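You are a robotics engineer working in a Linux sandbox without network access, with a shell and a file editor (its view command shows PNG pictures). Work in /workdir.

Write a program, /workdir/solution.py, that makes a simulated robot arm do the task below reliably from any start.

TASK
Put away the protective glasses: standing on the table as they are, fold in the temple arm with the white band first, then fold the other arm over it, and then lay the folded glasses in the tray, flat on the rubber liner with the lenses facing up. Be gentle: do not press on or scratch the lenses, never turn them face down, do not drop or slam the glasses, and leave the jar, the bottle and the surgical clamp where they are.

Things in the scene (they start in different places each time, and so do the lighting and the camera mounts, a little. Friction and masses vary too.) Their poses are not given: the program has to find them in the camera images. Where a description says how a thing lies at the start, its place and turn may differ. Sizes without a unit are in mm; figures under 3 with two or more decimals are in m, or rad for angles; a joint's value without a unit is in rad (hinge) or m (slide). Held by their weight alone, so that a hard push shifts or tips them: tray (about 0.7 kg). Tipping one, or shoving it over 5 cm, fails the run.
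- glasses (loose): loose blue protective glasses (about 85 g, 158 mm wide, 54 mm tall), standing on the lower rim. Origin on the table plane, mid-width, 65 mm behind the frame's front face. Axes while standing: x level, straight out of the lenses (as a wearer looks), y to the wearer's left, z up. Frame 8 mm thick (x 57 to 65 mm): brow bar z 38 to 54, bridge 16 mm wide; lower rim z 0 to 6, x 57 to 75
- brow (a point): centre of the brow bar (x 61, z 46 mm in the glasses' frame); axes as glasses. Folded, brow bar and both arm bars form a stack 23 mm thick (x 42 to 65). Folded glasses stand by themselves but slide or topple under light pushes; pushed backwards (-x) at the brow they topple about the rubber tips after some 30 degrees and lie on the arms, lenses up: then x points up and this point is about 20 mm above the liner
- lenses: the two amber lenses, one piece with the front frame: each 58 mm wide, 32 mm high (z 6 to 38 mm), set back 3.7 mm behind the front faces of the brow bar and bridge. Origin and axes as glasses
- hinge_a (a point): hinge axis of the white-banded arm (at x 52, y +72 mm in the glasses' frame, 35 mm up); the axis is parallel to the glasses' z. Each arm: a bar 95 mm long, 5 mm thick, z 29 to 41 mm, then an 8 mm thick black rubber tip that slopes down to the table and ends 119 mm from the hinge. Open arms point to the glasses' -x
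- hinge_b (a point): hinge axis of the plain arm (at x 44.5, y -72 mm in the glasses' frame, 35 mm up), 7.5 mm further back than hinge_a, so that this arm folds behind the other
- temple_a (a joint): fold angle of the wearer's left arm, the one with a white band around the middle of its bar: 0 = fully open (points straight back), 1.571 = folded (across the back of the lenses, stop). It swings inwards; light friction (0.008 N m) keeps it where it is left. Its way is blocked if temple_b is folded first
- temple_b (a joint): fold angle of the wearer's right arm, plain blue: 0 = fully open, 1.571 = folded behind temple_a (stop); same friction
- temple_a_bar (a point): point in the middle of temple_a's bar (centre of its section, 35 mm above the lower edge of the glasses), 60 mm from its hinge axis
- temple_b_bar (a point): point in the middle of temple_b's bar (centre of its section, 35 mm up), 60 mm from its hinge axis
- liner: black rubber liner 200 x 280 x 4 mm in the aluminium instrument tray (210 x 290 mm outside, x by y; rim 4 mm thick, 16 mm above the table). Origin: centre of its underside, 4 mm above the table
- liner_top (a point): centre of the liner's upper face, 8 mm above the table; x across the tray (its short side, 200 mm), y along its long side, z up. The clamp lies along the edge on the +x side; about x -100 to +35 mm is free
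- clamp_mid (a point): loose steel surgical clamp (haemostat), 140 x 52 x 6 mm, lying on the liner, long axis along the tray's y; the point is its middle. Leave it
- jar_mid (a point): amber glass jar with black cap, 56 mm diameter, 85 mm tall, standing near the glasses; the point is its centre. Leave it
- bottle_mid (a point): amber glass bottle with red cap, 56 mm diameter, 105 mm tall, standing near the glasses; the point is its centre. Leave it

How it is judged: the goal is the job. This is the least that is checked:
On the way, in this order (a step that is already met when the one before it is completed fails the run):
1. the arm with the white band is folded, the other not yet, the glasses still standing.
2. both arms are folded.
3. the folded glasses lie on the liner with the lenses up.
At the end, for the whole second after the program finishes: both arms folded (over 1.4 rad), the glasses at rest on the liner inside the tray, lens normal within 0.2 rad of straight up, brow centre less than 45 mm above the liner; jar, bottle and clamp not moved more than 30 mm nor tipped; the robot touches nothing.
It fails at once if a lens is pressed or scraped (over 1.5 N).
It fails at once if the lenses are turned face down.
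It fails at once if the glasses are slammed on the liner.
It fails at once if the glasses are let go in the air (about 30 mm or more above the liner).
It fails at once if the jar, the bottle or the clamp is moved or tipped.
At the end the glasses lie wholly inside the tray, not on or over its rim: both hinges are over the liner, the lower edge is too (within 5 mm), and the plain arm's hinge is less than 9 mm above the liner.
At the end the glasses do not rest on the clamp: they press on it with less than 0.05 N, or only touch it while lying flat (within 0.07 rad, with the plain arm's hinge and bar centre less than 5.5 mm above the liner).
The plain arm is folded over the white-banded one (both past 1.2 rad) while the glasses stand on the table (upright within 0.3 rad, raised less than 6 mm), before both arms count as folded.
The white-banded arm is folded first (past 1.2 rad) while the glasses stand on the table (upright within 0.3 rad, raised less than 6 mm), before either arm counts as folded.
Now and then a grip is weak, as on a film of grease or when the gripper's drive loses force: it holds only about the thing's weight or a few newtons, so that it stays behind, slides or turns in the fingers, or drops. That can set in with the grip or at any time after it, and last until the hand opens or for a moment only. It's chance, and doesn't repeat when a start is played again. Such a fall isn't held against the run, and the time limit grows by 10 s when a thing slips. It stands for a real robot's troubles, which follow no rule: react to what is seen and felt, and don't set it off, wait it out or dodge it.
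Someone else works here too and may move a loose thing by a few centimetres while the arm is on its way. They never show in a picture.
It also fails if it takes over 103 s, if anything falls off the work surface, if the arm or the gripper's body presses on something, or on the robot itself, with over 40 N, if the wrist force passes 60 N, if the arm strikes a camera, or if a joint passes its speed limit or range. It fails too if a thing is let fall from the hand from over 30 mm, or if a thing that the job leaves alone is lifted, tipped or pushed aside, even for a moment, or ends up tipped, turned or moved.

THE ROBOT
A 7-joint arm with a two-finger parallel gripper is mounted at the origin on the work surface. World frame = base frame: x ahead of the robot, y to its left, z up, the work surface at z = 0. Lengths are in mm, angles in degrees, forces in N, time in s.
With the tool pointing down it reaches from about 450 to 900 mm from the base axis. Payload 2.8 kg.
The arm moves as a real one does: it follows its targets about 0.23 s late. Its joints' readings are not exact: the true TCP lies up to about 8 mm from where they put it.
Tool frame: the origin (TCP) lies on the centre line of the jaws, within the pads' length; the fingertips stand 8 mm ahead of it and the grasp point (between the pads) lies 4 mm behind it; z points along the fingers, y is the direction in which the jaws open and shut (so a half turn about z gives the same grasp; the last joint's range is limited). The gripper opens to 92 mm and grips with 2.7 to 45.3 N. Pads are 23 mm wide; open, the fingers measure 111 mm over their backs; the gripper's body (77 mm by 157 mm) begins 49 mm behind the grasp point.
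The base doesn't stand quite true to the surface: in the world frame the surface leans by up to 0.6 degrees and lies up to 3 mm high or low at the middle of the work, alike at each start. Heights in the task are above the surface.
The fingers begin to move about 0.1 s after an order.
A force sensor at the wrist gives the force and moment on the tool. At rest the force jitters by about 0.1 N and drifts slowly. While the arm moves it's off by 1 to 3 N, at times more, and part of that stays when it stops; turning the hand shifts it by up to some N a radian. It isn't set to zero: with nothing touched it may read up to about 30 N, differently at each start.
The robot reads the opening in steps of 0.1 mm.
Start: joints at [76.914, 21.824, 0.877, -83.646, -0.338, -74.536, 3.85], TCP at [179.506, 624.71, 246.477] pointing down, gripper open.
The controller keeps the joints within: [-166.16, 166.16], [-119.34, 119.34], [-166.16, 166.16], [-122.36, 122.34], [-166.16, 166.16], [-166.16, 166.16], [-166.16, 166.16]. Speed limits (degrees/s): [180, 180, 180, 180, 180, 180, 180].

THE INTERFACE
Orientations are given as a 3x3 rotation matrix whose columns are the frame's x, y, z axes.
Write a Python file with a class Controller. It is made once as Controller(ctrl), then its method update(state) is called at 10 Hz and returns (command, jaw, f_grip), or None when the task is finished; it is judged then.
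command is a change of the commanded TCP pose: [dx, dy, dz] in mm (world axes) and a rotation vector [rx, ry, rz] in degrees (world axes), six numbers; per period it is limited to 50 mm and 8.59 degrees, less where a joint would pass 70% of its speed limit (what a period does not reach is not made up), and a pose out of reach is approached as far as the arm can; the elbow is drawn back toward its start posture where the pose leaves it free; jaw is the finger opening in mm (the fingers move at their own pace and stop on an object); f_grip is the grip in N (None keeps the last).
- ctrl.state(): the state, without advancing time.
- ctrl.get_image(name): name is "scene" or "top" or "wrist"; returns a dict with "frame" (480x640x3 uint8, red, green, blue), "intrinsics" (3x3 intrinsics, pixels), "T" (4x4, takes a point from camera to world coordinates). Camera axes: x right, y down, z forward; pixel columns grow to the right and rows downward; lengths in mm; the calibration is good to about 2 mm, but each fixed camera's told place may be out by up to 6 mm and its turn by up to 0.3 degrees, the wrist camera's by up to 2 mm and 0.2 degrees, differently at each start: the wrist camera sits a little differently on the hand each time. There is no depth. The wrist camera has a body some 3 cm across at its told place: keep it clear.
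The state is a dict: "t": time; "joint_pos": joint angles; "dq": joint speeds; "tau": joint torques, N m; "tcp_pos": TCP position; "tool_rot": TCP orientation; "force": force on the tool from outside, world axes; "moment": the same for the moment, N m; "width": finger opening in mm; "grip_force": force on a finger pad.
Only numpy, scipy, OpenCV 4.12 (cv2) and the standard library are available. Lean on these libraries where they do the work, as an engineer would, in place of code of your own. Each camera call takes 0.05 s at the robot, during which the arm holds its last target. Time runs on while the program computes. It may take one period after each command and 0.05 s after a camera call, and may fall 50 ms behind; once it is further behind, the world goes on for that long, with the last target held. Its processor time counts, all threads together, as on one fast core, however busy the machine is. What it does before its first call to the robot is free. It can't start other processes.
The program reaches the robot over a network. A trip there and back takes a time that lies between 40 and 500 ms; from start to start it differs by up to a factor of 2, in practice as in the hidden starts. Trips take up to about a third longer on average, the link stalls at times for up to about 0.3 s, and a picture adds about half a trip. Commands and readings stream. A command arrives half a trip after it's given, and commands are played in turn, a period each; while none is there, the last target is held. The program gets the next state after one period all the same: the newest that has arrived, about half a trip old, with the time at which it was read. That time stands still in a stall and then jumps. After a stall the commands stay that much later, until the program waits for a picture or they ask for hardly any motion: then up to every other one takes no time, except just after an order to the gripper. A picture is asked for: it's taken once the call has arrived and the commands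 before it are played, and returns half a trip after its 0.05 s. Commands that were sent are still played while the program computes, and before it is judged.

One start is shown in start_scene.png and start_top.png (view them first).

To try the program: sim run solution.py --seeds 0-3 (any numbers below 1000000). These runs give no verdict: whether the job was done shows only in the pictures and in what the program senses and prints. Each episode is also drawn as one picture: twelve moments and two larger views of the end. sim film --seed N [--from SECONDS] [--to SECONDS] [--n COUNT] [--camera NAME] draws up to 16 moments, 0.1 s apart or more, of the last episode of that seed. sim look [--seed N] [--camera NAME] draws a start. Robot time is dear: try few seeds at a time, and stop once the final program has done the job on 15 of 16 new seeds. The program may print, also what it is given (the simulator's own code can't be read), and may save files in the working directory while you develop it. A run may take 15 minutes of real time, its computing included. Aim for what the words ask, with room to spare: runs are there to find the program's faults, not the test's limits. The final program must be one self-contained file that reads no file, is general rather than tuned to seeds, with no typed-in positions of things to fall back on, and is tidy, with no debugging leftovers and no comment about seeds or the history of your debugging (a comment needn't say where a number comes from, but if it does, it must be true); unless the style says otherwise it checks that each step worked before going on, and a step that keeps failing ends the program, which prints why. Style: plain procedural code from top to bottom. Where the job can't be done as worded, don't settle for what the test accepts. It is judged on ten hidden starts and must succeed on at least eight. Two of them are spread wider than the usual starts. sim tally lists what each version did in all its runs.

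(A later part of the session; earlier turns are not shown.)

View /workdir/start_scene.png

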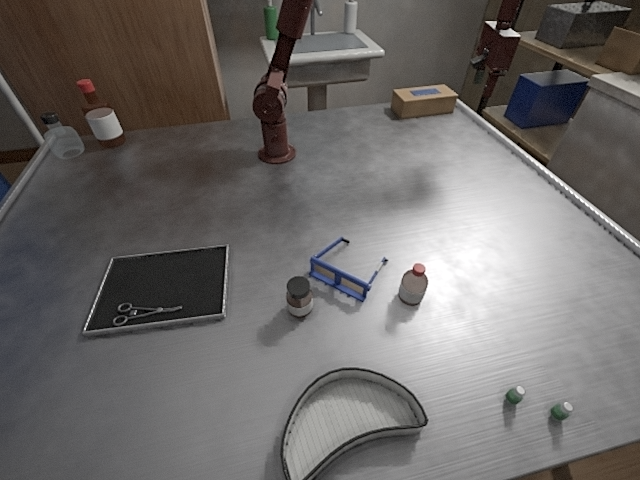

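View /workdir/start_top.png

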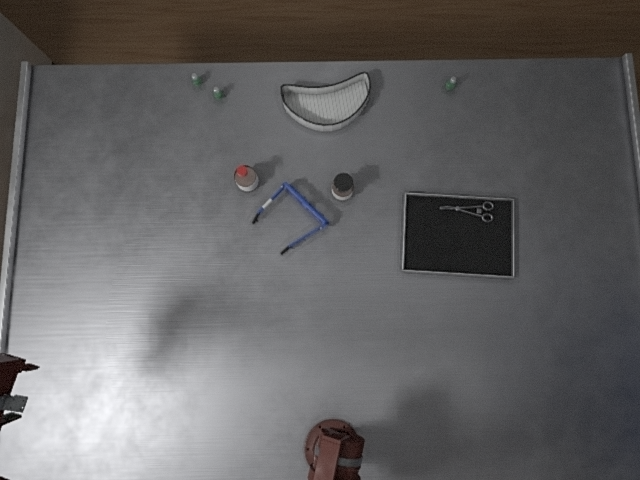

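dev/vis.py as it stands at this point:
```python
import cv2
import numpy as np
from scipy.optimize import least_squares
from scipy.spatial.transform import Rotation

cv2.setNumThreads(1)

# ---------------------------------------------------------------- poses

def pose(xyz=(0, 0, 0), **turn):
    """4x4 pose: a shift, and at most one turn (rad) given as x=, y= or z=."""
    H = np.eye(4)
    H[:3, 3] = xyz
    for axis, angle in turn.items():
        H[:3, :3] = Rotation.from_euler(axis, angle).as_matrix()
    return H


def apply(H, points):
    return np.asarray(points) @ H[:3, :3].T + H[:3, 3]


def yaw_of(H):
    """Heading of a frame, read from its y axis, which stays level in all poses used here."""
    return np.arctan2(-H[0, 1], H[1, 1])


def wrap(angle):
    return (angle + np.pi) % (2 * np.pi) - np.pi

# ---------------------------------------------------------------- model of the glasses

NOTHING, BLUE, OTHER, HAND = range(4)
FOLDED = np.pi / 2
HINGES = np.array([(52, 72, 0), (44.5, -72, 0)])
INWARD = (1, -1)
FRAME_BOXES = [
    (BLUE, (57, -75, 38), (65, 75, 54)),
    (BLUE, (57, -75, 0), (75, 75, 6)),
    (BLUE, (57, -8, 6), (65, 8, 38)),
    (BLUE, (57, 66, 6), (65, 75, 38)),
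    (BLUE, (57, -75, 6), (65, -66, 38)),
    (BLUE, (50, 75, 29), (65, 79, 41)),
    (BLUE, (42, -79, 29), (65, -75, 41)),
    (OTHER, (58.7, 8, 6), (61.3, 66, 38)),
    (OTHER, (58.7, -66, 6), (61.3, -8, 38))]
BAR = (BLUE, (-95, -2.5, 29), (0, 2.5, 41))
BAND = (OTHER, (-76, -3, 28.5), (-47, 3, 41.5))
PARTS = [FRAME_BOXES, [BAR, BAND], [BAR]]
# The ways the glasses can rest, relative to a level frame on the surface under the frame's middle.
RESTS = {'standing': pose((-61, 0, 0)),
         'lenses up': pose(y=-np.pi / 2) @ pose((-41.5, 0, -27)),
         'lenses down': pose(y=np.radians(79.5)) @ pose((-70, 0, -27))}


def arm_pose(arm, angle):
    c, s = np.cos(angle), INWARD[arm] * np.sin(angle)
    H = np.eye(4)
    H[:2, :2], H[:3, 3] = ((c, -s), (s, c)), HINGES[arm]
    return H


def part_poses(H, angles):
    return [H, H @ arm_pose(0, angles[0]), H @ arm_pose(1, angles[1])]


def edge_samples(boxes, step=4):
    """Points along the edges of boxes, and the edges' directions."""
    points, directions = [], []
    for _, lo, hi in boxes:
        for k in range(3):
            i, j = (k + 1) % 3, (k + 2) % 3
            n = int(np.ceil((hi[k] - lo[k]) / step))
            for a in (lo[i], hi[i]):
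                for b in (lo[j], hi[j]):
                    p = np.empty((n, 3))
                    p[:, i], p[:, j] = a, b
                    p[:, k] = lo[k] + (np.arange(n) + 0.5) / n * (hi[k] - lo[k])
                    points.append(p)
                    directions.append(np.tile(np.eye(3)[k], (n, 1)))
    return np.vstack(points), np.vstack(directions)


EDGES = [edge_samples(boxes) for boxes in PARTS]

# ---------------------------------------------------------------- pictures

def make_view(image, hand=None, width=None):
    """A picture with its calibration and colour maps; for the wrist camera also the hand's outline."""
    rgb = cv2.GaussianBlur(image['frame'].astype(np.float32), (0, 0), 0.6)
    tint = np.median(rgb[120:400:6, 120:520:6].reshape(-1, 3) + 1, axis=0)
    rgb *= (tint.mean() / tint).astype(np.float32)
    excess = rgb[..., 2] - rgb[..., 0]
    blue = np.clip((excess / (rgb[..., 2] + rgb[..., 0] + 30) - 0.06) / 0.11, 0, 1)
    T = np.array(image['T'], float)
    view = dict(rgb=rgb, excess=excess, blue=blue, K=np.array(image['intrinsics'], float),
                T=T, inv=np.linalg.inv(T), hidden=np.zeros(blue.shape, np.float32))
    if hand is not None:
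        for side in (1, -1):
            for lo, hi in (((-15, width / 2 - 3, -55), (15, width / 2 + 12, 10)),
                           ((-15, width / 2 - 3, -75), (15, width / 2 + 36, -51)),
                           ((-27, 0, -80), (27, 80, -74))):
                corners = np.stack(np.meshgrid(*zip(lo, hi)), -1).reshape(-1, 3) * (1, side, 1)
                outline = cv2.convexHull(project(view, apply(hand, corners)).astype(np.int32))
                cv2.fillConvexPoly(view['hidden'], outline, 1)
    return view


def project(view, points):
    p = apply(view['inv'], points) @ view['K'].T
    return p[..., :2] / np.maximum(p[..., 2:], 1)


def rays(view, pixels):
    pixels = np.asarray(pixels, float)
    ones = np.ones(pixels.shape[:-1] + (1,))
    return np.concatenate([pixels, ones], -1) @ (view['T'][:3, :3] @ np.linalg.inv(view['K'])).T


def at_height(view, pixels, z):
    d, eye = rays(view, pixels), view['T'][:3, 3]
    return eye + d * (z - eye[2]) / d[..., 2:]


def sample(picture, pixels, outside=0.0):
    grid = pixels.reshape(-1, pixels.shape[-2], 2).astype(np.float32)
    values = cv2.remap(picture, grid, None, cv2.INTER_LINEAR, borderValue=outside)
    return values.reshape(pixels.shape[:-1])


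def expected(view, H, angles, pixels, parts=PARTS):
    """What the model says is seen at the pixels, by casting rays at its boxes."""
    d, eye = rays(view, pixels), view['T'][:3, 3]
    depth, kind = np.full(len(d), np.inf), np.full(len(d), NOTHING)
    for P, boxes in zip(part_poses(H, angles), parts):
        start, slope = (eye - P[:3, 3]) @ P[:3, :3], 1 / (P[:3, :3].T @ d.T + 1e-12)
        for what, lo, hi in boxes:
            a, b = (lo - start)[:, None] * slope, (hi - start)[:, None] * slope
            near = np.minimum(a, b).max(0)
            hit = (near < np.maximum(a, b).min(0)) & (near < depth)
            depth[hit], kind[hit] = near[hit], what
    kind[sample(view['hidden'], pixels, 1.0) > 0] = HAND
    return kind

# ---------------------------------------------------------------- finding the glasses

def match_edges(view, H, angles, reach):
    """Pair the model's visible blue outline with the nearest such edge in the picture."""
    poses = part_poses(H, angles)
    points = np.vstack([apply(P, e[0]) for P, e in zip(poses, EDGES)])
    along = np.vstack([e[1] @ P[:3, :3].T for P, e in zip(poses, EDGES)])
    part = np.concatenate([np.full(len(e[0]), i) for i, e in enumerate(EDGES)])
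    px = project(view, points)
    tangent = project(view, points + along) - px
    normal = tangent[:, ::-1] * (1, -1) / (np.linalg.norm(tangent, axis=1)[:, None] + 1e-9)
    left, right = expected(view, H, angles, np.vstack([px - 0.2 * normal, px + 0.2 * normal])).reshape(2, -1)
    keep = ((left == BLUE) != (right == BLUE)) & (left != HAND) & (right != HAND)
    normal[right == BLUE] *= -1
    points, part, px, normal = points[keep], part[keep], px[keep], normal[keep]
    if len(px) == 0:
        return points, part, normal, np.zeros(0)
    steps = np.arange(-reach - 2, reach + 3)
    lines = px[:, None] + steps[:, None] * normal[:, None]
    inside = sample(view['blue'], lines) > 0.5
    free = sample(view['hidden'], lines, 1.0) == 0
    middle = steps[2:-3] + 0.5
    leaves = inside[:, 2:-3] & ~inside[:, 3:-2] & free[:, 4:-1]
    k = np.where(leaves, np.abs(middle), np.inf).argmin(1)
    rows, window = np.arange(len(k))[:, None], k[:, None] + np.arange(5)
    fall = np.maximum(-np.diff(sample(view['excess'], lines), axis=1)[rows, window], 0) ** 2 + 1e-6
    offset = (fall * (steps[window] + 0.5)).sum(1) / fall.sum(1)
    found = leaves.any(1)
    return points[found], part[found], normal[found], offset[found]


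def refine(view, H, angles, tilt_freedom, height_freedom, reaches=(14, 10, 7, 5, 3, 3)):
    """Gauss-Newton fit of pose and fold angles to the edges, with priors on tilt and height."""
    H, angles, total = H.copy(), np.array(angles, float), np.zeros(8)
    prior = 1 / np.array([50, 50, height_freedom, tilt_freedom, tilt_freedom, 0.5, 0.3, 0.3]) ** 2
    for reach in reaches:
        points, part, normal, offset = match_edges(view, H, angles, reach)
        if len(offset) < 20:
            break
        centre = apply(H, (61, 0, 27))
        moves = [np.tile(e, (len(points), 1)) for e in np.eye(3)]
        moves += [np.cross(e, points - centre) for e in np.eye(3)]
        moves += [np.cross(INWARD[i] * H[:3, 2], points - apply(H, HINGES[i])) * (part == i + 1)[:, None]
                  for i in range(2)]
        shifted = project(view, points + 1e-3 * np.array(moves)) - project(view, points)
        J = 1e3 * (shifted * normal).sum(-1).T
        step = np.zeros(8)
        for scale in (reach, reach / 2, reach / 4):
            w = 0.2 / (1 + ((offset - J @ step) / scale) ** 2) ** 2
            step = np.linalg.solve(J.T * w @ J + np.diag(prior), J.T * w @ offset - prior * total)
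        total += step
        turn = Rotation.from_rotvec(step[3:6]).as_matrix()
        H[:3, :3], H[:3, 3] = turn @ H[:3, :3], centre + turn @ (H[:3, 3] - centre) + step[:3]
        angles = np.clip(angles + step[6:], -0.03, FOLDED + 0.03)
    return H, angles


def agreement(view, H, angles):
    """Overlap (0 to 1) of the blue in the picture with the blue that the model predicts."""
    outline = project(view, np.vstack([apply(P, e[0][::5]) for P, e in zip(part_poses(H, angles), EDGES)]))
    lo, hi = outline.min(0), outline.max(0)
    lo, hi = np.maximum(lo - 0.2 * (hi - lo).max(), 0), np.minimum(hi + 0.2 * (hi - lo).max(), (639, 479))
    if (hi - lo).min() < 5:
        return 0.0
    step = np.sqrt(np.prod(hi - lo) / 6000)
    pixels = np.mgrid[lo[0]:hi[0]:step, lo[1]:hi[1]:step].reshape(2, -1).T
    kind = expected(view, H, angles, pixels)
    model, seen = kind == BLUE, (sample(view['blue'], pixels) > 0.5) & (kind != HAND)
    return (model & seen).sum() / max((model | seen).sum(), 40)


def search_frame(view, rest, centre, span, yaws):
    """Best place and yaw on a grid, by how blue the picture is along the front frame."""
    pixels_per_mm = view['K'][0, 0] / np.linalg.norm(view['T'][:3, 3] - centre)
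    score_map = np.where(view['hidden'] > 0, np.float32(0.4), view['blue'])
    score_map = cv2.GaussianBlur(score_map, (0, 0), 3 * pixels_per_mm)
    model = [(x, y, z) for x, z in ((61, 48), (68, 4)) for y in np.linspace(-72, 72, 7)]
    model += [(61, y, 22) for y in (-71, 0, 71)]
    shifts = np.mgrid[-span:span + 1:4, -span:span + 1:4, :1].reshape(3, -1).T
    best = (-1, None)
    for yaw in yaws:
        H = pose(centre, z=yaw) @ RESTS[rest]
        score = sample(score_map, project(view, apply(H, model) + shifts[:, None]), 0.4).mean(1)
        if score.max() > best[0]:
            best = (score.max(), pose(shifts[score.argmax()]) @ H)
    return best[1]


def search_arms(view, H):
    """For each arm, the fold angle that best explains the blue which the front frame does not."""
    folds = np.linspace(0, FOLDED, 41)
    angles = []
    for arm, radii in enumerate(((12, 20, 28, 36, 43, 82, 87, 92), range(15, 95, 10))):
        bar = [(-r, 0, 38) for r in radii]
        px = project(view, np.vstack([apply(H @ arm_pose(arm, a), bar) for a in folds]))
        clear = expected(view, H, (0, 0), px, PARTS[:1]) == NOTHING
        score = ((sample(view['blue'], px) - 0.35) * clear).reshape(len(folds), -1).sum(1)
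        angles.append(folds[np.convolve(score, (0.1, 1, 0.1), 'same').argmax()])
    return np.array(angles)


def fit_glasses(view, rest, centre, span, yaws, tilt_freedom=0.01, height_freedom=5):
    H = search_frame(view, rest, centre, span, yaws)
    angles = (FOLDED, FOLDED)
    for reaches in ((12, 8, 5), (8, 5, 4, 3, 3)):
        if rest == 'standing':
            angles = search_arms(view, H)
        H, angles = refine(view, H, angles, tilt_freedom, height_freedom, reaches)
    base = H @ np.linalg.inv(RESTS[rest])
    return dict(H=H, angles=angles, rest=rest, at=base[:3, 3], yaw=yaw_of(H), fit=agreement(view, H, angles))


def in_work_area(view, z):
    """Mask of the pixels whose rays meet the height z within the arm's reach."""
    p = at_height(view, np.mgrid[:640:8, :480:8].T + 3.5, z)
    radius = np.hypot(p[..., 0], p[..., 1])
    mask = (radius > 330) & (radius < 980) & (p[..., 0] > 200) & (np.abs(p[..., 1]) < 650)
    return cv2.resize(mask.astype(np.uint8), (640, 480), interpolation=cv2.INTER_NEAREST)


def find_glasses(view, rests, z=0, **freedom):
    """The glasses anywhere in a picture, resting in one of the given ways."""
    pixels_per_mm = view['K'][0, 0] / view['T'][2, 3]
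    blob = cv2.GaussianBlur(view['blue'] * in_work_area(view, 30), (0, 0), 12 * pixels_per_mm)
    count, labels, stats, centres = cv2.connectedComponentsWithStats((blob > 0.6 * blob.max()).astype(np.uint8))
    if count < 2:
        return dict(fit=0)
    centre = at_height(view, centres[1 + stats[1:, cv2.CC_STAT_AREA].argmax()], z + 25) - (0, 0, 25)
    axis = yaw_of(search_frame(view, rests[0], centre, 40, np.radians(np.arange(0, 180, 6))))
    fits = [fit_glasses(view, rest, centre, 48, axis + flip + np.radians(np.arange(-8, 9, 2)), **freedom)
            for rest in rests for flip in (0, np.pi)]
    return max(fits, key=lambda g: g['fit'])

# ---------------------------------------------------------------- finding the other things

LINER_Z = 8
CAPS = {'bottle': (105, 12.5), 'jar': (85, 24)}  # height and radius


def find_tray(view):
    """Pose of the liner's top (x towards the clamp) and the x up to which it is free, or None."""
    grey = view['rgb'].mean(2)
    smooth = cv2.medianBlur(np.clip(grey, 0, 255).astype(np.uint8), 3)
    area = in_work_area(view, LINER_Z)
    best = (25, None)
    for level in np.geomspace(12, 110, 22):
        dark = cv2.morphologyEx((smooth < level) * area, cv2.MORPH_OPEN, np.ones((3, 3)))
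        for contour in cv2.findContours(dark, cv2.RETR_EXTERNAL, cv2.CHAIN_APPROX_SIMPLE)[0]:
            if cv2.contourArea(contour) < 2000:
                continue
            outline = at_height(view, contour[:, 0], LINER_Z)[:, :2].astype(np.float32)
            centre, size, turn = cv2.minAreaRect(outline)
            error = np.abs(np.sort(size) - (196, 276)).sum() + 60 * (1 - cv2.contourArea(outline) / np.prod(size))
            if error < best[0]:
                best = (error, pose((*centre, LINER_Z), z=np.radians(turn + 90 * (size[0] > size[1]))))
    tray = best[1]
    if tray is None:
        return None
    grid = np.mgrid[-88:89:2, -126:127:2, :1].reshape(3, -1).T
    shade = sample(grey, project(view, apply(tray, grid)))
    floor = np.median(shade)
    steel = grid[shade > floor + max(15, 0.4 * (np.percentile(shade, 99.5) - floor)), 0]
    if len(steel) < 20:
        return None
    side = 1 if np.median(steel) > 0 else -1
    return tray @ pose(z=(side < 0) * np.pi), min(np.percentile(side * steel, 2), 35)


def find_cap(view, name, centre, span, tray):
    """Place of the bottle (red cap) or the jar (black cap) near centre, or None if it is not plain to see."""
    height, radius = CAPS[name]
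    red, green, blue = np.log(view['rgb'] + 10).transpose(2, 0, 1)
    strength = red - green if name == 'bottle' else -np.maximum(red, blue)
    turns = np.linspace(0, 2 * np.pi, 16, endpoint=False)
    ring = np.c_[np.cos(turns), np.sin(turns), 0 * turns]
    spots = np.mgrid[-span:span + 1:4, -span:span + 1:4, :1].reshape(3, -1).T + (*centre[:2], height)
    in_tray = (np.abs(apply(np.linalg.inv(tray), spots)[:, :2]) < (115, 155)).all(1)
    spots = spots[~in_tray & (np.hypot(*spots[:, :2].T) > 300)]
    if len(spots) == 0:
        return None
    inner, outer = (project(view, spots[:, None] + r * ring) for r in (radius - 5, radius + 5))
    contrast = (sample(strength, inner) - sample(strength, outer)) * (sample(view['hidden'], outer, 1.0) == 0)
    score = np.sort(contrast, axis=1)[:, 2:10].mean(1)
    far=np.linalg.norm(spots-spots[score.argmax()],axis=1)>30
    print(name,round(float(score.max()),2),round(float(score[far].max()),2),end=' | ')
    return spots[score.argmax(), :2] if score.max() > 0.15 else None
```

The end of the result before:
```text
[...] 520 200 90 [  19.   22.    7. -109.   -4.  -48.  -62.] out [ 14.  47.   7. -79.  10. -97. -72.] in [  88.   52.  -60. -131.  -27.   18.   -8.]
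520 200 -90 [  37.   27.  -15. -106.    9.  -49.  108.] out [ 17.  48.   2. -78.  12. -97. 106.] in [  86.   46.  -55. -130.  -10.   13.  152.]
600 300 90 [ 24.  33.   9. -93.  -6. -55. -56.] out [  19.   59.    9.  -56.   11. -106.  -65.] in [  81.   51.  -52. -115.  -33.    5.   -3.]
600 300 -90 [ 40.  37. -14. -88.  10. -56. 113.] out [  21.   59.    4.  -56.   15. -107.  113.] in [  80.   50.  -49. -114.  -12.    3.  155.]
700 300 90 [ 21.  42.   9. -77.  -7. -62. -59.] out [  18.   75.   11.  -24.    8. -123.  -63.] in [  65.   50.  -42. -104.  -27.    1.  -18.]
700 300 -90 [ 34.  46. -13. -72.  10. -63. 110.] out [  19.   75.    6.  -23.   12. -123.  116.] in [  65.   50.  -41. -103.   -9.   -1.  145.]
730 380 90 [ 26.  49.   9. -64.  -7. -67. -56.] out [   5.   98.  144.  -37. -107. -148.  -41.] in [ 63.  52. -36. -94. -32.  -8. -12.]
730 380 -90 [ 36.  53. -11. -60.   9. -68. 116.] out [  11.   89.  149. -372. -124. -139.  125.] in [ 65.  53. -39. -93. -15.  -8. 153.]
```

```bash
cd /workdir; cat > dev/t4.py <<'E'
import sys,pickle,time,glob; sys.path.insert(0,'dev')
from vis import *
K='eb5a5d 25ed36 74aa2d ad1b06 4b1557 db916a 272dc3 767c69 88a7e2 ef2b1a e7645a ca2bca bc6140 017add ab5a5e 4e5d76 9edad8 70cd82 ec512c 72353c'.split()
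out=[]
for k in K:
    d=pickle.load(open(f'log/snap_{k}.pkl','rb'))
    v=make_view(d['top']); tray,free=find_tray(v)
    px=project(v,apply(tray,np.mgrid[120:-120:-1,160:-160:-1,:1].transpose(1,2,3,0)[:,:,0])).astype(np.float32)
    o=cv2.remap(d['top']['frame'][...,::-1].copy(),px,None,cv2.INTER_LINEAR); cv2.rectangle(o,(20,20),(300,220),(0,255,0)); cv2.line(o,(0,85),(320,85),(0,0,255)); out.append(o)
cv2.imwrite('m.png',np.vstack([np.hstack(out[i*5:i*5+5]) for i in range(4)]))
E
python3 dev/t4.py
```

View /workdir/m.png

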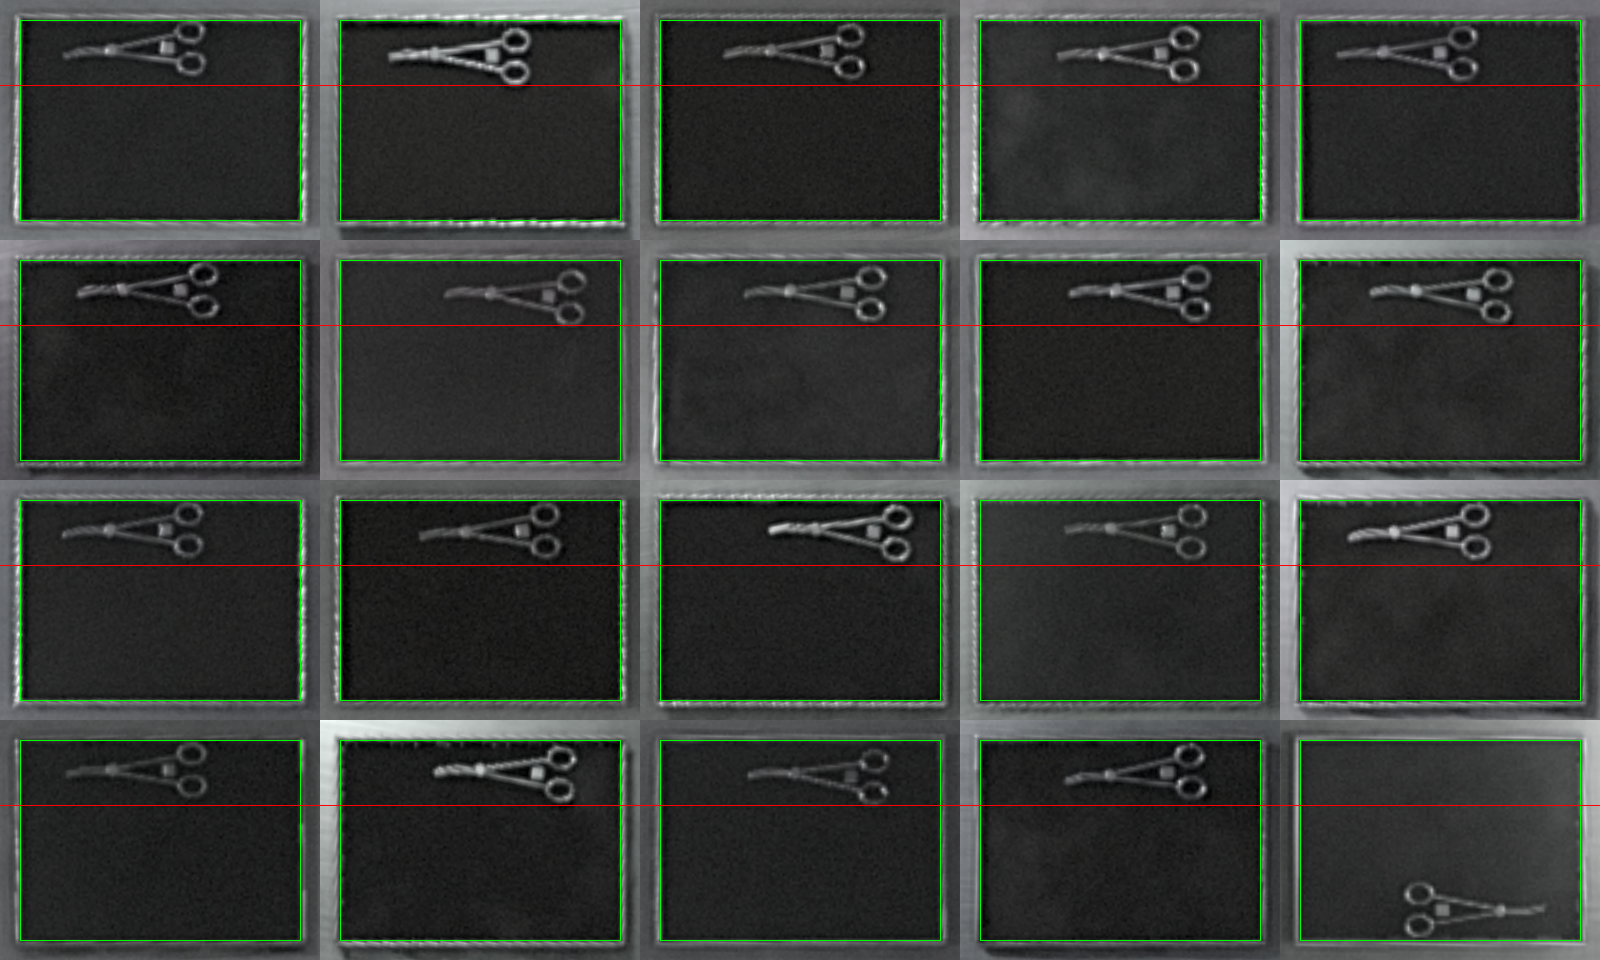

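```bash
cd /workdir; python3 - <<'E'
s=open('dev/vis.py').read()
s=s.replace("from scipy.optimize import least_squares\n","")
i=s.index("    grid = np.mgrid[-88"); j=s.index("def find_cap")
s=s[:i]+'''    if tray[:2, 0] @ tray[:2, 3] < 0:
        tray = tray @ pose(z=np.pi)
    grid = np.mgrid[-88:89:2, -126:127:2, :1].reshape(3, -1).T
    shine = sample(cv2.morphologyEx(grey, cv2.MORPH_TOPHAT, np.ones((7, 7))), project(view, apply(tray, grid)))
    steel = grid[shine > max(12, 0.5 * np.percentile(shine, 99.5)), 0]
    if len(steel) < 20:
        return None
    near, far = np.percentile(steel, (3, 97))
    return tray, (-100, min(near, 35)) if near + far > 0 else (max(far, -35), 100)


'''+s[j:]
s=s.replace("Pose of the liner's top (x towards the clamp) and the x up to which it is free, or None.","Pose of the liner's top (x away from the robot) and the range of x that is free of the clamp, or None.")
s=s.replace("""    far=np.linalg.norm(spots-spots[score.argmax()],axis=1)>30
    print(name,round(float(score.max()),2),round(float(score[far].max()),2),end=' | ')
""","")
s=s.replace("def make_view(image, hand=None, width=None):","def make_view(image, mount=None, width=None):").replace("    if hand is not None:\n","    if mount is not None:\n        hand = T @ np.linalg.inv(mount)\n")
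head='''"""Fold the protective glasses and lay them, lenses up, in the instrument tray.

1. The top camera finds the glasses, the tray, the jar and the bottle.
2. The shut fingers sweep the white-banded arm, then the plain one, about their hinges.
3. The hand grips the stack of brow bar and arms and carries it low to the tray.
4. It tilts the glasses past their balance, feels for the liner, and opens so that they
   sink onto their arms leaning on the lower finger.
A model of the glasses is fitted to a wrist picture before and after each step.

Lengths are in mm, angles in rad, forces in N. The steps are generators that yield one command a period.
"""
from types import SimpleNamespace

'''
body='''
# ---------------------------------------------------------------- moving the arm

PERIOD = 0.1
DOWN = pose(x=np.pi)
TIP = 8  # the fingertips stand this far ahead of the TCP
CLEAR_Z = 140  # TCP height from which the fingertips pass over everything
WRIST_LENGTH, SHOULDER_Z = 287, 211
WRIST_RANGE = (476, 945)  # usable distance from shoulder to wrist
TWIST_RANGE = np.radians(150)


class Failure(Exception):
    """A step cannot be done; the text says why."""


def measured(robot):
    H = pose(robot.state['tcp_pos'])
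    H[:3, :3] = robot.state['tool_rot']
    return H


def bearing(H):
    return np.arctan2(H[1, 3], H[0, 3])


def twist(H):
    """Heading of the hand relative to the arm, which is about the last joint's angle."""
    return wrap(np.arctan2(H[1, 0], H[0, 0]) - bearing(H))


def beyond_reach(H):
    distance = np.linalg.norm(apply(H, (0, 0, -WRIST_LENGTH)) - (0, 0, SHOULDER_Z))
    return max(WRIST_RANGE[0] - distance, distance - WRIST_RANGE[1], 0)


def lifted(H, height):
    return pose((0, 0, height)) @ H


def eased(seconds):
    """Progress from 0 to 1, one value a period, with a soft start and stop."""
    count = max(int(np.ceil(seconds / PERIOD)), 1)
    speed = np.minimum(np.sin(np.pi * (np.arange(count) + 0.5) / count), 0.75)
    return np.cumsum(speed) / speed.sum()


def between(A, B, progress):
    """Poses from A to B that keep their distance from the base and turn the way the last joint allows."""
    turn = twist(B) + bearing(B) - twist(A) - bearing(A)
    tilt = Rotation.from_matrix((pose(z=turn) @ A)[:3, :3].T @ B[:3, :3]).as_rotvec()
    a, b = (np.array([np.hypot(*H[:2, 3]), bearing(H), H[2, 3]]) for H in (A, B))
    poses = []
    for u in progress:
        radius, angle, z = a + u * (b - a)
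        H = pose((radius * np.cos(angle), radius * np.sin(angle), z), z=u * turn)
        H[:3, :3] = H[:3, :3] @ A[:3, :3] @ Rotation.from_rotvec(u * tilt).as_matrix()
        poses.append(H)
    return poses


def follow(robot, poses, stop=None):
    """Command the poses, one a period. Returns False if stop() cut that short."""
    for H in poses:
        turn = Rotation.from_matrix(H[:3, :3] @ robot.target[:3, :3].T).as_rotvec(degrees=True)
        command = np.r_[H[:3, 3] - robot.target[:3, 3], turn]
        robot.target = H
        yield command, robot.jaw, robot.grip
        if stop and stop():
            return False
    return True


def hold(robot, seconds, stop=None):
    return (yield from follow(robot, [robot.target] * round(seconds / PERIOD), stop))


def move(robot, H, speed=300, turn_speed=1.15, stop=None):
    A = robot.target
    turn = max(abs(twist(H) + bearing(H) - twist(A) - bearing(A)),
               Rotation.from_matrix(A[:3, :3].T @ H[:3, :3]).magnitude())
    seconds = max(np.linalg.norm(H[:3, 3] - A[:3, 3]) / speed, turn / turn_speed) + 0.3
    return (yield from follow(robot, between(A, H, eased(seconds)), stop))


def settle(robot, tolerance=1.5, stop=None):
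    """Wait until the arm has caught up with its target."""
    for _ in range(15):
        if not (yield from hold(robot, PERIOD, stop)):
            return False
        if np.linalg.norm(robot.state['tcp_pos'] - robot.target[:3, 3]) < tolerance:
            break
    return True


def set_jaw(robot, opening):
    """Move the fingers and wait until they have arrived or stopped on something."""
    robot.jaw = opening
    for _ in range(20):
        before = robot.state
        yield from hold(robot, PERIOD)
        now = robot.state
        stopped = now['t'] > before['t'] and abs(now['width'] - before['width']) < 0.15
        if abs(now['width'] - opening) < 1 or (stopped and opening < now['width'] and now['grip_force'] > 1):
            break


def feels(robot, limit):
    """A test for an upward force of more than limit, counted from now."""
    zero = robot.state['force'][2]
    return lambda: robot.state['force'][2] - zero > limit


def rise(robot):
    yield from move(robot, lifted(robot.target, max(CLEAR_Z - robot.target[2, 3], 0)), speed=200)


def lower_to(robot, H):
    """Come down on a pose from above. Returns False, and rises again, if the hand meets something."""
    yield from move(robot, lifted(H, max(CLEAR_Z - H[2, 3], 0)))
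    yield from move(robot, lifted(H, 30), speed=150)
    blocked = feels(robot, 5)
    if (yield from move(robot, H, speed=45, stop=blocked)) and (yield from settle(robot, stop=blocked)):
        return True
    print('the hand met something on its way down')
    yield from rise(robot)
    return False


def touch_down(robot, depth, stop=None):
    """Creep down by at most depth until the thing in hand meets the surface, and stay at that height."""
    yield from settle(robot, 1)
    yield from hold(robot, 0.3)
    start, zero, free_z = robot.target, robot.state['force'][2], robot.target[2, 3]
    for z in np.minimum(np.arange(0.4, depth + 3, 0.4), depth):
        if not (yield from follow(robot, [lifted(start, -z)], stop)):
            return False
        force = robot.state['force'][2] - zero
        if force > 1.5:
            yield from follow(robot, [lifted(start, free_z - 0.5 - start[2, 3])])
            return True
        if force < 0.8:
            free_z = robot.state['tcp_pos'][2]
            zero += 0.1 * force
    return False

# ---------------------------------------------------------------- keeping clear of the jar and the bottle

BODY_RADIUS = 28
RING = np.array([(np.cos(a), np.sin(a), 0) for a in np.linspace(0, 2 * np.pi, 16, endpoint=False)])
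OUTLINES = {name: np.vstack([radius * RING + (0, 0, z) for radius, z in rings]) for name, rings in (
    ('bottle', ((BODY_RADIUS, 25), (BODY_RADIUS, 50), (BODY_RADIUS, 75), (14, 90), (14, 105))),
    ('jar', ((BODY_RADIUS, 25), (BODY_RADIUS, 50), (BODY_RADIUS, 70), (25, 85), (12, 85))))}


def clearance(scene, H, opening):
    """Least distance of the hand's body and fingers from the jar and the bottle."""
    points = np.vstack([OUTLINES[name] + (*at, scene.table_z) for name, at in scene.vessels.items()])
    points = apply(np.linalg.inv(H), points)
    gaps = []
    for centre, half in (((0, 0, -113), (38.5, 78.5, 60)), ((0, 0, -22.5), (12, opening / 2 + 10, 30.5))):
        outside = np.abs(points - centre) - half
        gaps.append((np.linalg.norm(np.maximum(outside, 0), axis=1) + np.minimum(outside.max(1), 0)).min())
    return min(gaps)


def awkwardness(scene, poses, opening):
    """Cost of a set of hand poses: above 100 if one collides or is out of the arm's range."""
    gap = min(clearance(scene, H, opening) for H in poses)
    stretch = max(beyond_reach(H) for H in poses)
    overturn = max(abs(twist(H)) for H in poses) - TWIST_RANGE
    return 3 * max(12 - gap, 0) + 3 * stretch + 100 * (gap < 2 or stretch > 8 or overturn > 0)

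# ---------------------------------------------------------------- looking

GOOD_FIT = 0.55


def top_view(robot):
    return make_view(robot.ctrl.get_image('top'))


def wrist_view(robot):
    return make_view(robot.ctrl.get_image('wrist'), robot.mount, robot.state['width'])


def survey(robot):
    """Find everything in the top picture."""
    for _ in range(3):
        view = top_view(robot)
        glasses, found = find_glasses(view, ['standing'], height_freedom=0.5), find_tray(view)
        if glasses['fit'] > 0.2 and found:
            vessels = {name: find_cap(view, name, glasses['at'], 260, found[0]) for name in CAPS}
            if all(at is not None for at in vessels.values()):
                return SimpleNamespace(glasses=glasses, tray=found[0], free=found[1], vessels=vessels, table_z=0)
    raise Failure('the glasses, the tray, the jar or the bottle cannot be found in the top picture')


def viewpoint(robot, scene, height):
    """Hand pose above the glasses, jaws across the frame, from which the wrist camera sees all of them."""
    glasses = scene.glasses
    middle = pose(glasses['at'], z=glasses['yaw']) @ pose((-20 * np.cos(glasses['angles']).max(), 0, height))
    options = [middle @ pose(z=side * np.pi / 2) @ pose((-35, 0, 0)) @ DOWN for side in (1, -1)]
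    H = min(options, key=lambda H: abs(twist(H) - twist(robot.target)) + 10 * (abs(twist(H)) > TWIST_RANGE - 0.3))
    while beyond_reach(H) and H[2, 3] < 260:
        H = lifted(H, 10)
    return H


def look(robot, scene):
    """Rise, and update the glasses, the jar and the bottle from a wrist picture."""
    yield from rise(robot)
    for attempt in range(3):
        if attempt == 2:
            yield from move(robot, pose(z=0.9 - bearing(robot.target)) @ lifted(robot.target, 60))
            yield from hold(robot, 0.5)
            found = find_glasses(top_view(robot), list(RESTS), height_freedom=0.5)
            if found['fit'] > 0.2:
                scene.glasses = found
        yield from move(robot, viewpoint(robot, scene, CLEAR_Z if attempt == 0 else 200))
        yield from hold(robot, 0.4 if robot.synced else 1.5)
        view = wrist_view(robot)
        if not robot.synced:
            robot.target, robot.synced = view['T'] @ np.linalg.inv(robot.mount), True
        last = scene.glasses
        found = fit_glasses(view, last['rest'], last['at'], 48, last['yaw'] + np.radians(np.arange(-21, 22, 3)))
        if found['fit'] < 0.72:
            found = max(found, find_glasses(view, list(RESTS), last['at'][2], tilt_freedom=0.1), key=lambda g: g['fit'])
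        if found['fit'] > GOOD_FIT:
            scene.glasses = found
            for name, at in scene.vessels.items():
                seen = find_cap(view, name, at, 48, scene.tray)
                scene.vessels[name] = at if seen is None else seen
            return
    raise Failure('the glasses cannot be found')


def still_there(robot, scene):
    """Whether the glasses are where they were last seen."""
    glasses, view = scene.glasses, wrist_view(robot)
    H, angles = refine(view, glasses['H'], glasses['angles'], 0.01, 1)
    shift = np.linalg.norm(apply(H, HINGES) - apply(glasses['H'], HINGES), axis=1).max()
    if shift < 4 and agreement(view, H, angles) > 0.4:
        return True
    print('the glasses have been moved')
    return False

# ---------------------------------------------------------------- folding

PUSH_Z = 31  # height of the fingertips: 10 mm below the top of the bars
SHUT_FINGERS = np.array((11.5, 7))  # half size of the shut fingers near their tips
WELL_FOLDED = 1.5


def pushing_pose(glasses, arm, angle, turn, gap=0):
    """Hand pose with orientation turn whose shut fingers stand gap outside an arm at a fold angle."""
    bar = glasses['H'] @ arm_pose(arm, angle)
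    outward = INWARD[arm] * bar[:3, 1]
    reach = np.abs(outward @ turn[:3, :2]) @ SHUT_FINGERS
    radius = 70 + 11 * (FOLDED - angle)  # shrinks so that the finger does not rub along the bar
    contact = apply(bar, (-radius, 0, PUSH_Z + 5)) + outward * (2.5 + reach + gap)
    return pose(contact) @ turn @ pose((0, 0, 5 - TIP))


def fold(robot, scene, arm):
    """Sweep one arm to its stop with the shut fingers."""
    glasses = scene.glasses
    begin = glasses['angles'][arm]
    options = []
    for side in (1, -1):
        for swivel in np.radians((0, -25, 25)):
            for lean, towards in [(0, 0)] + [(a, b) for a in (10, 20) for b in range(0, 360, 60)]:
                heading = np.radians(towards) + bearing(glasses['H'])
                turn = pose(z=heading) @ pose(y=np.radians(lean)) @ pose(
                    z=glasses['yaw'] + side * np.pi / 2 + swivel - heading) @ DOWN
                poses = [pushing_pose(glasses, arm, a, turn, gap) for a, gap in ((begin, 12), (1, 0), (FOLDED, 0))]
                effort = lean + 20 * abs(swivel) + 10 * abs(twist(poses[0]) - twist(robot.target))
                options.append((awkwardness(scene, poses, 0), effort, turn))
    cost, _, turn = min(options, key=lambda o: o[0] + o[1] + 1000 * (o[0] >= 100))
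    if cost >= 100:
        raise Failure('there is no room for the hand beside the temple arm')
    robot.jaw = 0
    if not (yield from lower_to(robot, pushing_pose(glasses, arm, begin, turn, 12))) or not still_there(robot, scene):
        return
    yield from move(robot, pushing_pose(glasses, arm, begin, turn), speed=30)
    angles = begin + (FOLDED - begin) * eased(0.5 + 2.2 * (FOLDED - begin))
    yield from follow(robot, [pushing_pose(glasses, arm, a, turn) for a in angles])
    yield from hold(robot, 0.3)
    yield from move(robot, pushing_pose(glasses, arm, FOLDED, turn, 8), speed=40)

# ---------------------------------------------------------------- carrying

# For each way of resting: the hand's pose in the glasses' frame, the thickness gripped and the opening before.
GRIPS = {'standing': (pose((53.5, 0, 38)), 23, 48),
         'lenses up': (pose((57, 0, 27), y=np.pi / 2), 54, 76)}
CARRY_FORCE, SETTING_FORCE = 15, 5
CARRY_Z = 27  # underside of the glasses above the table: clears the tray's rim
PIVOT = np.array((44.5, 0, 4))  # centre of the rubber tip on which the glasses tilt
TILT = np.radians(45)


def tilted(spot, angle):
    """Pose of the glasses tilted back about their rubber tip, which rests on the origin of spot."""
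    return spot @ pose((0, 0, PIVOT[2]), y=-angle) @ pose(-PIVOT)


def landing_spot(scene):
    """Level frame on the liner, x towards the robot, under the lower edge of the glasses when they lie."""
    x = np.mean(scene.free) - 32
    options = [scene.tray @ pose((x, y, 0), z=np.pi) for y in (0, -25, 25)]
    return min(options, key=lambda S: max(abs(np.hypot(*S[:2, 3]) - 590), 120))


def pick(robot, scene):
    """Grip the folded glasses. Returns the hand's pose in their frame, or None if that failed."""
    glasses = scene.glasses
    grip, thickness, opening = GRIPS[glasses['rest']]
    options = []
    for side in (1, -1):
        for roll in np.radians((0, -8, 8, -16, 16, -28, 28)):
            for pitch in np.radians((0, -4, 4, -8, 8)):
                in_hand = grip @ pose(z=side * np.pi / 2) @ DOWN @ pose(y=roll)
                H = glasses['H'] @ in_hand @ pose(x=pitch)
                overturn = abs(twist(tilted(landing_spot(scene), 0) @ GRIPS['standing'][0] @ pose(z=side * np.pi / 2)))
                effort = (100 * abs(roll) + 300 * abs(pitch) + 5 * abs(twist(H) - twist(robot.target))
                          + 50 * (overturn > TWIST_RANGE))
                options.append((awkwardness(scene, [H], opening), effort, H, in_hand))
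    cost, _, H, in_hand = min(options, key=lambda o: o[0] + o[1] + 1000 * (o[0] >= 100))
    if cost >= 100:
        raise Failure('there is no room for the hand to grip the glasses')
    robot.jaw, robot.grip = opening, SETTING_FORCE
    if not (yield from lower_to(robot, H)) or not still_there(robot, scene):
        return None
    for robot.jaw in np.arange(opening, thickness - 4, -3):
        yield from hold(robot, PERIOD)
    yield from set_jaw(robot, 0)
    robot.grip = CARRY_FORCE
    yield from hold(robot, 0.5)
    if abs(robot.state['width'] - thickness) < 2.5:
        return in_hand
    print(f"the fingers closed to {robot.state['width']:.1f} mm, not on {thickness} mm")
    yield from let_go(robot)
    return None


def let_go(robot):
    for robot.jaw in np.minimum(robot.state['width'] + np.arange(2, 24, 2), 92):
        yield from hold(robot, PERIOD)
    yield from hold(robot, 0.3)


def route(scene, A, B, half_width):
    """Hand poses from A to B, on the shortest of many curves that keeps the glasses off the jar and the bottle.

    The glasses lie along the hand's x axis. Returns None if no curve keeps clear.
    """
    u = np.linspace(0, 1, 40)
    start, end = twist(A) + bearing(A), twist(B) + bearing(B)
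    rng = np.random.default_rng(0)
    bends = rng.uniform(-1, 1, (2, 1500, 1, 2)) * rng.uniform(0, 330, (1, 1500, 1, 1))
    a, b, s = A[:2, 3], B[:2, 3], u[:, None]
    xy = a + s * (b - a) + 3 * s * (1 - s) * ((1 - s) * bends[0] + s * bends[1])
    turned = u + rng.uniform(-0.9, 0.9, (1500, 1)) * u * (1 - u)
    heading = start + turned * (end - start)
    along = np.stack([np.cos(heading), np.sin(heading)], -1)
    gap = np.full(len(xy), np.inf)
    for at in scene.vessels.values():
        nearest = xy + along * np.clip(((at - xy) * along).sum(-1, keepdims=True), -79, 79)
        gap = np.minimum(gap, np.linalg.norm(at - nearest, axis=-1).min(1) - BODY_RADIUS - half_width)
    radius = np.linalg.norm(xy, axis=-1)
    ends = np.linalg.norm([a, b], axis=1)
    twists = heading - np.arctan2(xy[..., 1], xy[..., 0])
    allowed = ((radius.min(1) > min(460, ends.min() - 1)) & (radius.max(1) < max(760, ends.max() + 1)) & (gap > 15)
               & (np.abs(twists).max(1) < TWIST_RANGE + 0.1))
    if not allowed.any():
        return None
    steps = np.maximum(np.linalg.norm(np.diff(xy, axis=1), axis=-1) / 150, np.abs(np.diff(heading)) / 0.9)
    k = np.where(allowed, steps.sum(1) + 0.1 * np.maximum(45 - gap, 0), np.inf).argmin()
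    clock = np.r_[0, np.cumsum(steps[k] + 1e-6)]
    times = clock[-1] * eased(clock[-1] + 0.5)
    poses = between(A, B, np.interp(times, clock, turned[k]))
    for H, t in zip(poses, times):
        H[:2, 3] = [np.interp(t, clock, xy[k, :, i]) for i in range(2)]
    return poses


def carry(robot, scene, B, slipped):
    """Lift the glasses a little and take them to hand pose B. Returns False if they slip on the way."""
    A = lifted(robot.target, scene.table_z + CARRY_Z - min(scene.glasses['at'][2], scene.table_z + LINER_Z))
    poses = route(scene, A, B, 22 if scene.glasses['rest'] == 'standing' else 27)
    if not (yield from move(robot, A, speed=40, stop=slipped)) or not (yield from hold(robot, 0.3, slipped)):
        return False
    if poses:
        return (yield from follow(robot, poses, slipped))
    for H in (lifted(A, 100), lifted(B, 100), B):
        if not (yield from move(robot, H, speed=150, turn_speed=0.9, stop=slipped)):
            return False
    return True

# ---------------------------------------------------------------- laying down

BACK_EDGES = np.array([(42, 0, 41), (57, 0, 54)])  # upper back edges of the plain arm and of the brow bar


def sink_back(robot, in_hand):
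    """Let the tilted glasses down onto their arms: they lean on the lower finger, which backs away."""
    spot = robot.target @ np.linalg.inv(tilted(np.eye(4), TILT) @ in_hand)
    thickness = GRIPS['standing'][1]
    first_height = apply(tilted(np.eye(4), TILT) @ GRIPS['standing'][0], (-thickness / 2, 0, -TIP))[2]
    for u in eased(4.5):
        angle = TILT + u * np.radians(53)
        lean = max(TILT - 0.75 * (angle - TILT), np.radians(18))
        opening = thickness + 1 + 58 * u
        hand = tilted(np.eye(4), lean)
        normal = hand[:3, 0]
        edges = apply(tilted(np.eye(4), min(angle, FOLDED)), BACK_EDGES)
        pad = (edges @ normal).min() - 60 * max(angle - FOLDED, 0)
        tip_z = max(min(first_height, edges[0, 2] - 9), 4 + 10 * np.sin(lean))
        tip = np.array([(pad - tip_z * normal[2]) / normal[0], 0, tip_z])
        H = hand @ in_hand
        H[:3, 3] = tip + normal * (opening - 1) / 2 + TIP * hand[:3, 2]
        robot.jaw = opening
        yield from follow(robot, [spot @ H])
    yield from hold(robot, 0.3)


def put_away(robot, scene):
    """Carry the folded glasses to the tray and lay them down."""
    in_hand = yield from pick(robot, scene)
    if in_hand is None:
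        return
    held = robot.state['width']

    def slipped():
        return abs(robot.state['width'] - held) > 1.5

    standing = scene.glasses['rest'] == 'standing'
    spot = lifted(landing_spot(scene), scene.table_z)
    lying = spot @ pose((-23, 0, 0)) @ RESTS['lenses up']
    down = (tilted(spot, TILT) if standing else lying) @ in_hand
    over = lifted((spot @ pose((-90, 0, 0)) if standing else lying) @ in_hand, CARRY_Z - LINER_Z)
    while beyond_reach(over) and bearing(over) and np.hypot(*over[:2, 3]) < 500:
        over[:2, 3] *= 1.01
    if ((yield from carry(robot, scene, over, slipped))
            and (yield from move(robot, lifted(down, 10), speed=40, turn_speed=0.5, stop=slipped))):
        robot.grip = SETTING_FORCE
        if (yield from touch_down(robot, 22, slipped)):
            if standing:
                yield from sink_back(robot, in_hand)
            else:
                yield from let_go(robot)
            scene.glasses.update(rest='lenses up', at=apply(spot, (-23, 0, 0)), yaw=yaw_of(spot))
            return
    print('the glasses slipped')
    yield from let_go(robot)


def lies_in_tray(scene):
    glasses = scene.glasses
    corners = [(60, y, z) for y in (-79, 79) for z in (0, 54)]
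    x, y, _ = apply(np.linalg.inv(scene.tray) @ glasses['H'], corners).T
    return (glasses['rest'] == 'lenses up' and glasses['H'][2, 0] > np.cos(0.12) and np.abs(y).max() < 132
            and x.min() > scene.free[0] + 5 and x.max() < scene.free[1] - 5)

# ---------------------------------------------------------------- the job

def job(robot):
    wrist = robot.ctrl.get_image('wrist')
    robot.mount = np.linalg.inv(measured(robot)) @ wrist['T']
    scene = survey(robot)
    roughly = scene.glasses['at']
    yield from look(robot, scene)
    scene.table_z = scene.glasses['at'][2]
    tries = dict.fromkeys(('fold the white-banded arm', 'fold the plain arm', 'lay the glasses in the tray'), 0)
    while not lies_in_tray(scene):
        glasses = scene.glasses
        if glasses['rest'] == 'lenses down':
            raise Failure('the glasses lie on their lenses')
        step = next((arm for arm in range(2) if glasses['angles'][arm] < WELL_FOLDED), 2)
        name = list(tries)[step]
        tries[name] += 1
        if tries[name] > 4:
            raise Failure(f'could not {name}')
        print(f"{robot.state['t']:.1f} s: {name}")
        yield from fold(robot, scene, step) if step < 2 else put_away(robot, scene)
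        yield from look(robot, scene)
    print(f"{robot.state['t']:.1f} s: the folded glasses lie in the tray, lenses up")


def run(robot):
    try:
        yield from job(robot)
    except Failure as failure:
        print('stopped:', failure)
        yield from rise(robot)


class Controller:
    def __init__(self, ctrl):
        self.robot = SimpleNamespace(ctrl=ctrl, state=ctrl.state(), jaw=92, grip=SETTING_FORCE, synced=False)
        self.robot.target = measured(self.robot)
        self.steps = run(self.robot)

    def update(self, state):
        self.robot.state = state
        return next(self.steps, None)
'''
open('solution.py','w').write(head+s+body)
E
cat > dev/dbg.py <<'E'

import pickle,time,hashlib,traceback
np.set_printoptions(precision=2,suppress=True,linewidth=170)
_C=Controller; _L=dict(st=[],im=[])
class _P:
    def __init__(s,c): s.c=c
    def state(s): return s.c.state()
    def get_image(s,n):
        im=s.c.get_image(n); _L['im'].append((n,im,dict(_L['r'].state),_L['r'].target.copy())); return im
_look=look
def look(robot,scene):
    b=dict(scene.glasses)
    yield from _look(robot,scene)
    g=scene.glasses; _L['mount']=robot.mount; _L.setdefault('g',[]).append((len(_L['im'])-1,dict(g)))
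    print(f"   look t={robot.state['t']:.1f}",g['rest'],g['at'],'moved',g['at']-b['at'],f"yaw {np.degrees(g['yaw']):.0f} d{np.degrees(wrap(g['yaw']-b['yaw'])):.1f}",g['angles'],f"fit {g['fit']:.2f}",'up',g['H'][2,:3],*[apply(np.linalg.inv(g['H']),(*a,0))[:2].round() for a in scene.vessels.values()], *(['in tray',apply(np.linalg.inv(scene.tray),g['at'])] if g['rest']!='standing' else []))
class Controller(_C):
    def __init__(s,c):
        super().__init__(_P(c)); _L['r']=s.robot
    def update(s,st):
        t=time.process_time()
        try: o=super().update(st)
        except Exception: traceback.print_exc(); print(traceback.format_exc()); o=None
        _L['st'].append((dict(st),s.robot.target.copy(),s.robot.jaw,s.robot.grip,time.process_time()-t))
        if o is None or (st['t']>100 and len(_L['st'])%20==0):
            k=hashlib.md5(_L['im'][1][1]['T'].tobytes()).hexdigest()[:6]
            pickle.dump({a:b for a,b in _L.items() if a!='r'},open(f'/workdir/log/run_{k}.pkl','wb'))
            q=np.array([x[0]['joint_pos'] for x in _L['st']]); print('   log',k,'maxq',np.abs(q).max(0).round(),'cpu',round(max(x[4] for x in _L['st']),2))
        return o
E
cat > dev/go.sh <<'E'
cd /workdir; cat solution.py dev/dbg.py > dev/run.py; sim run dev/run.py --seeds $1 | grep -v -e '^  printed'
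E
bash dev/go.sh 0
```

```text
seed 0: ran (28.99 s, 0.1 s of it while the program computed)
  peaks (forces smoothed over 0.04 s; joint_speed as a share of its limit): {'wrist_N': 1.01, 'joint_speed': 0.21}
       look t=4.5 standing [593.08 230.04  -3.38] moved [-0.99  8.19 -3.38] yaw -81 d0.5 [0.07 0.21] fit 0.78 up [-0.01  0.    1.  ] [179. -21.] [-36. 161.]
    4.5 s: fold the white-banded arm
    the glasses have been moved
       look t=10.1 standing [592.99 229.96  -3.39] moved [-0.09 -0.08 -0.  ] yaw -81 d0.0 [0.07 0.21] fit 0.78 up [-0.01  0.    1.  ] [179. -21.] [-36. 162.]
    10.1 s: fold the white-banded arm
    the glasses have been moved
       look t=15.5 standing [593.02 229.96  -3.49] moved [ 0.02  0.   -0.1 ] yaw -81 d0.0 [0.07 0.21] fit 0.77 up [-0.01  0.    1.  ] [179. -21.] [-36. 162.]
    15.5 s: fold the white-banded arm
    the glasses have been moved
       look t=21.0 standing [592.99 229.98  -3.44] moved [-0.02  0.02  0.04] yaw -81 d0.0 [0.07 0.21] fit 0.77 up [-0.01  0.    1.  ] [179. -21.] [-36. 162.]
    21.0 s: fold the white-banded arm
    the glasses have been moved
       look t=26.8 standing [593.05 229.97  -3.55] moved [ 0.06 -0.01 -0.11] yaw -81 d0.0 [0.07 0.21] fit 0.77 up [-0.01  0.    1.  ] [179. -21.] [-36. 161.]
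    stopped: could not fold the white-banded arm
       log eb5a5d maxq [77. 43. 16. 97.  8. 75. 23.] cpu 0.21
seed 0 drawn, picture: /workdir/pics/film_22_0.png
1 run
```

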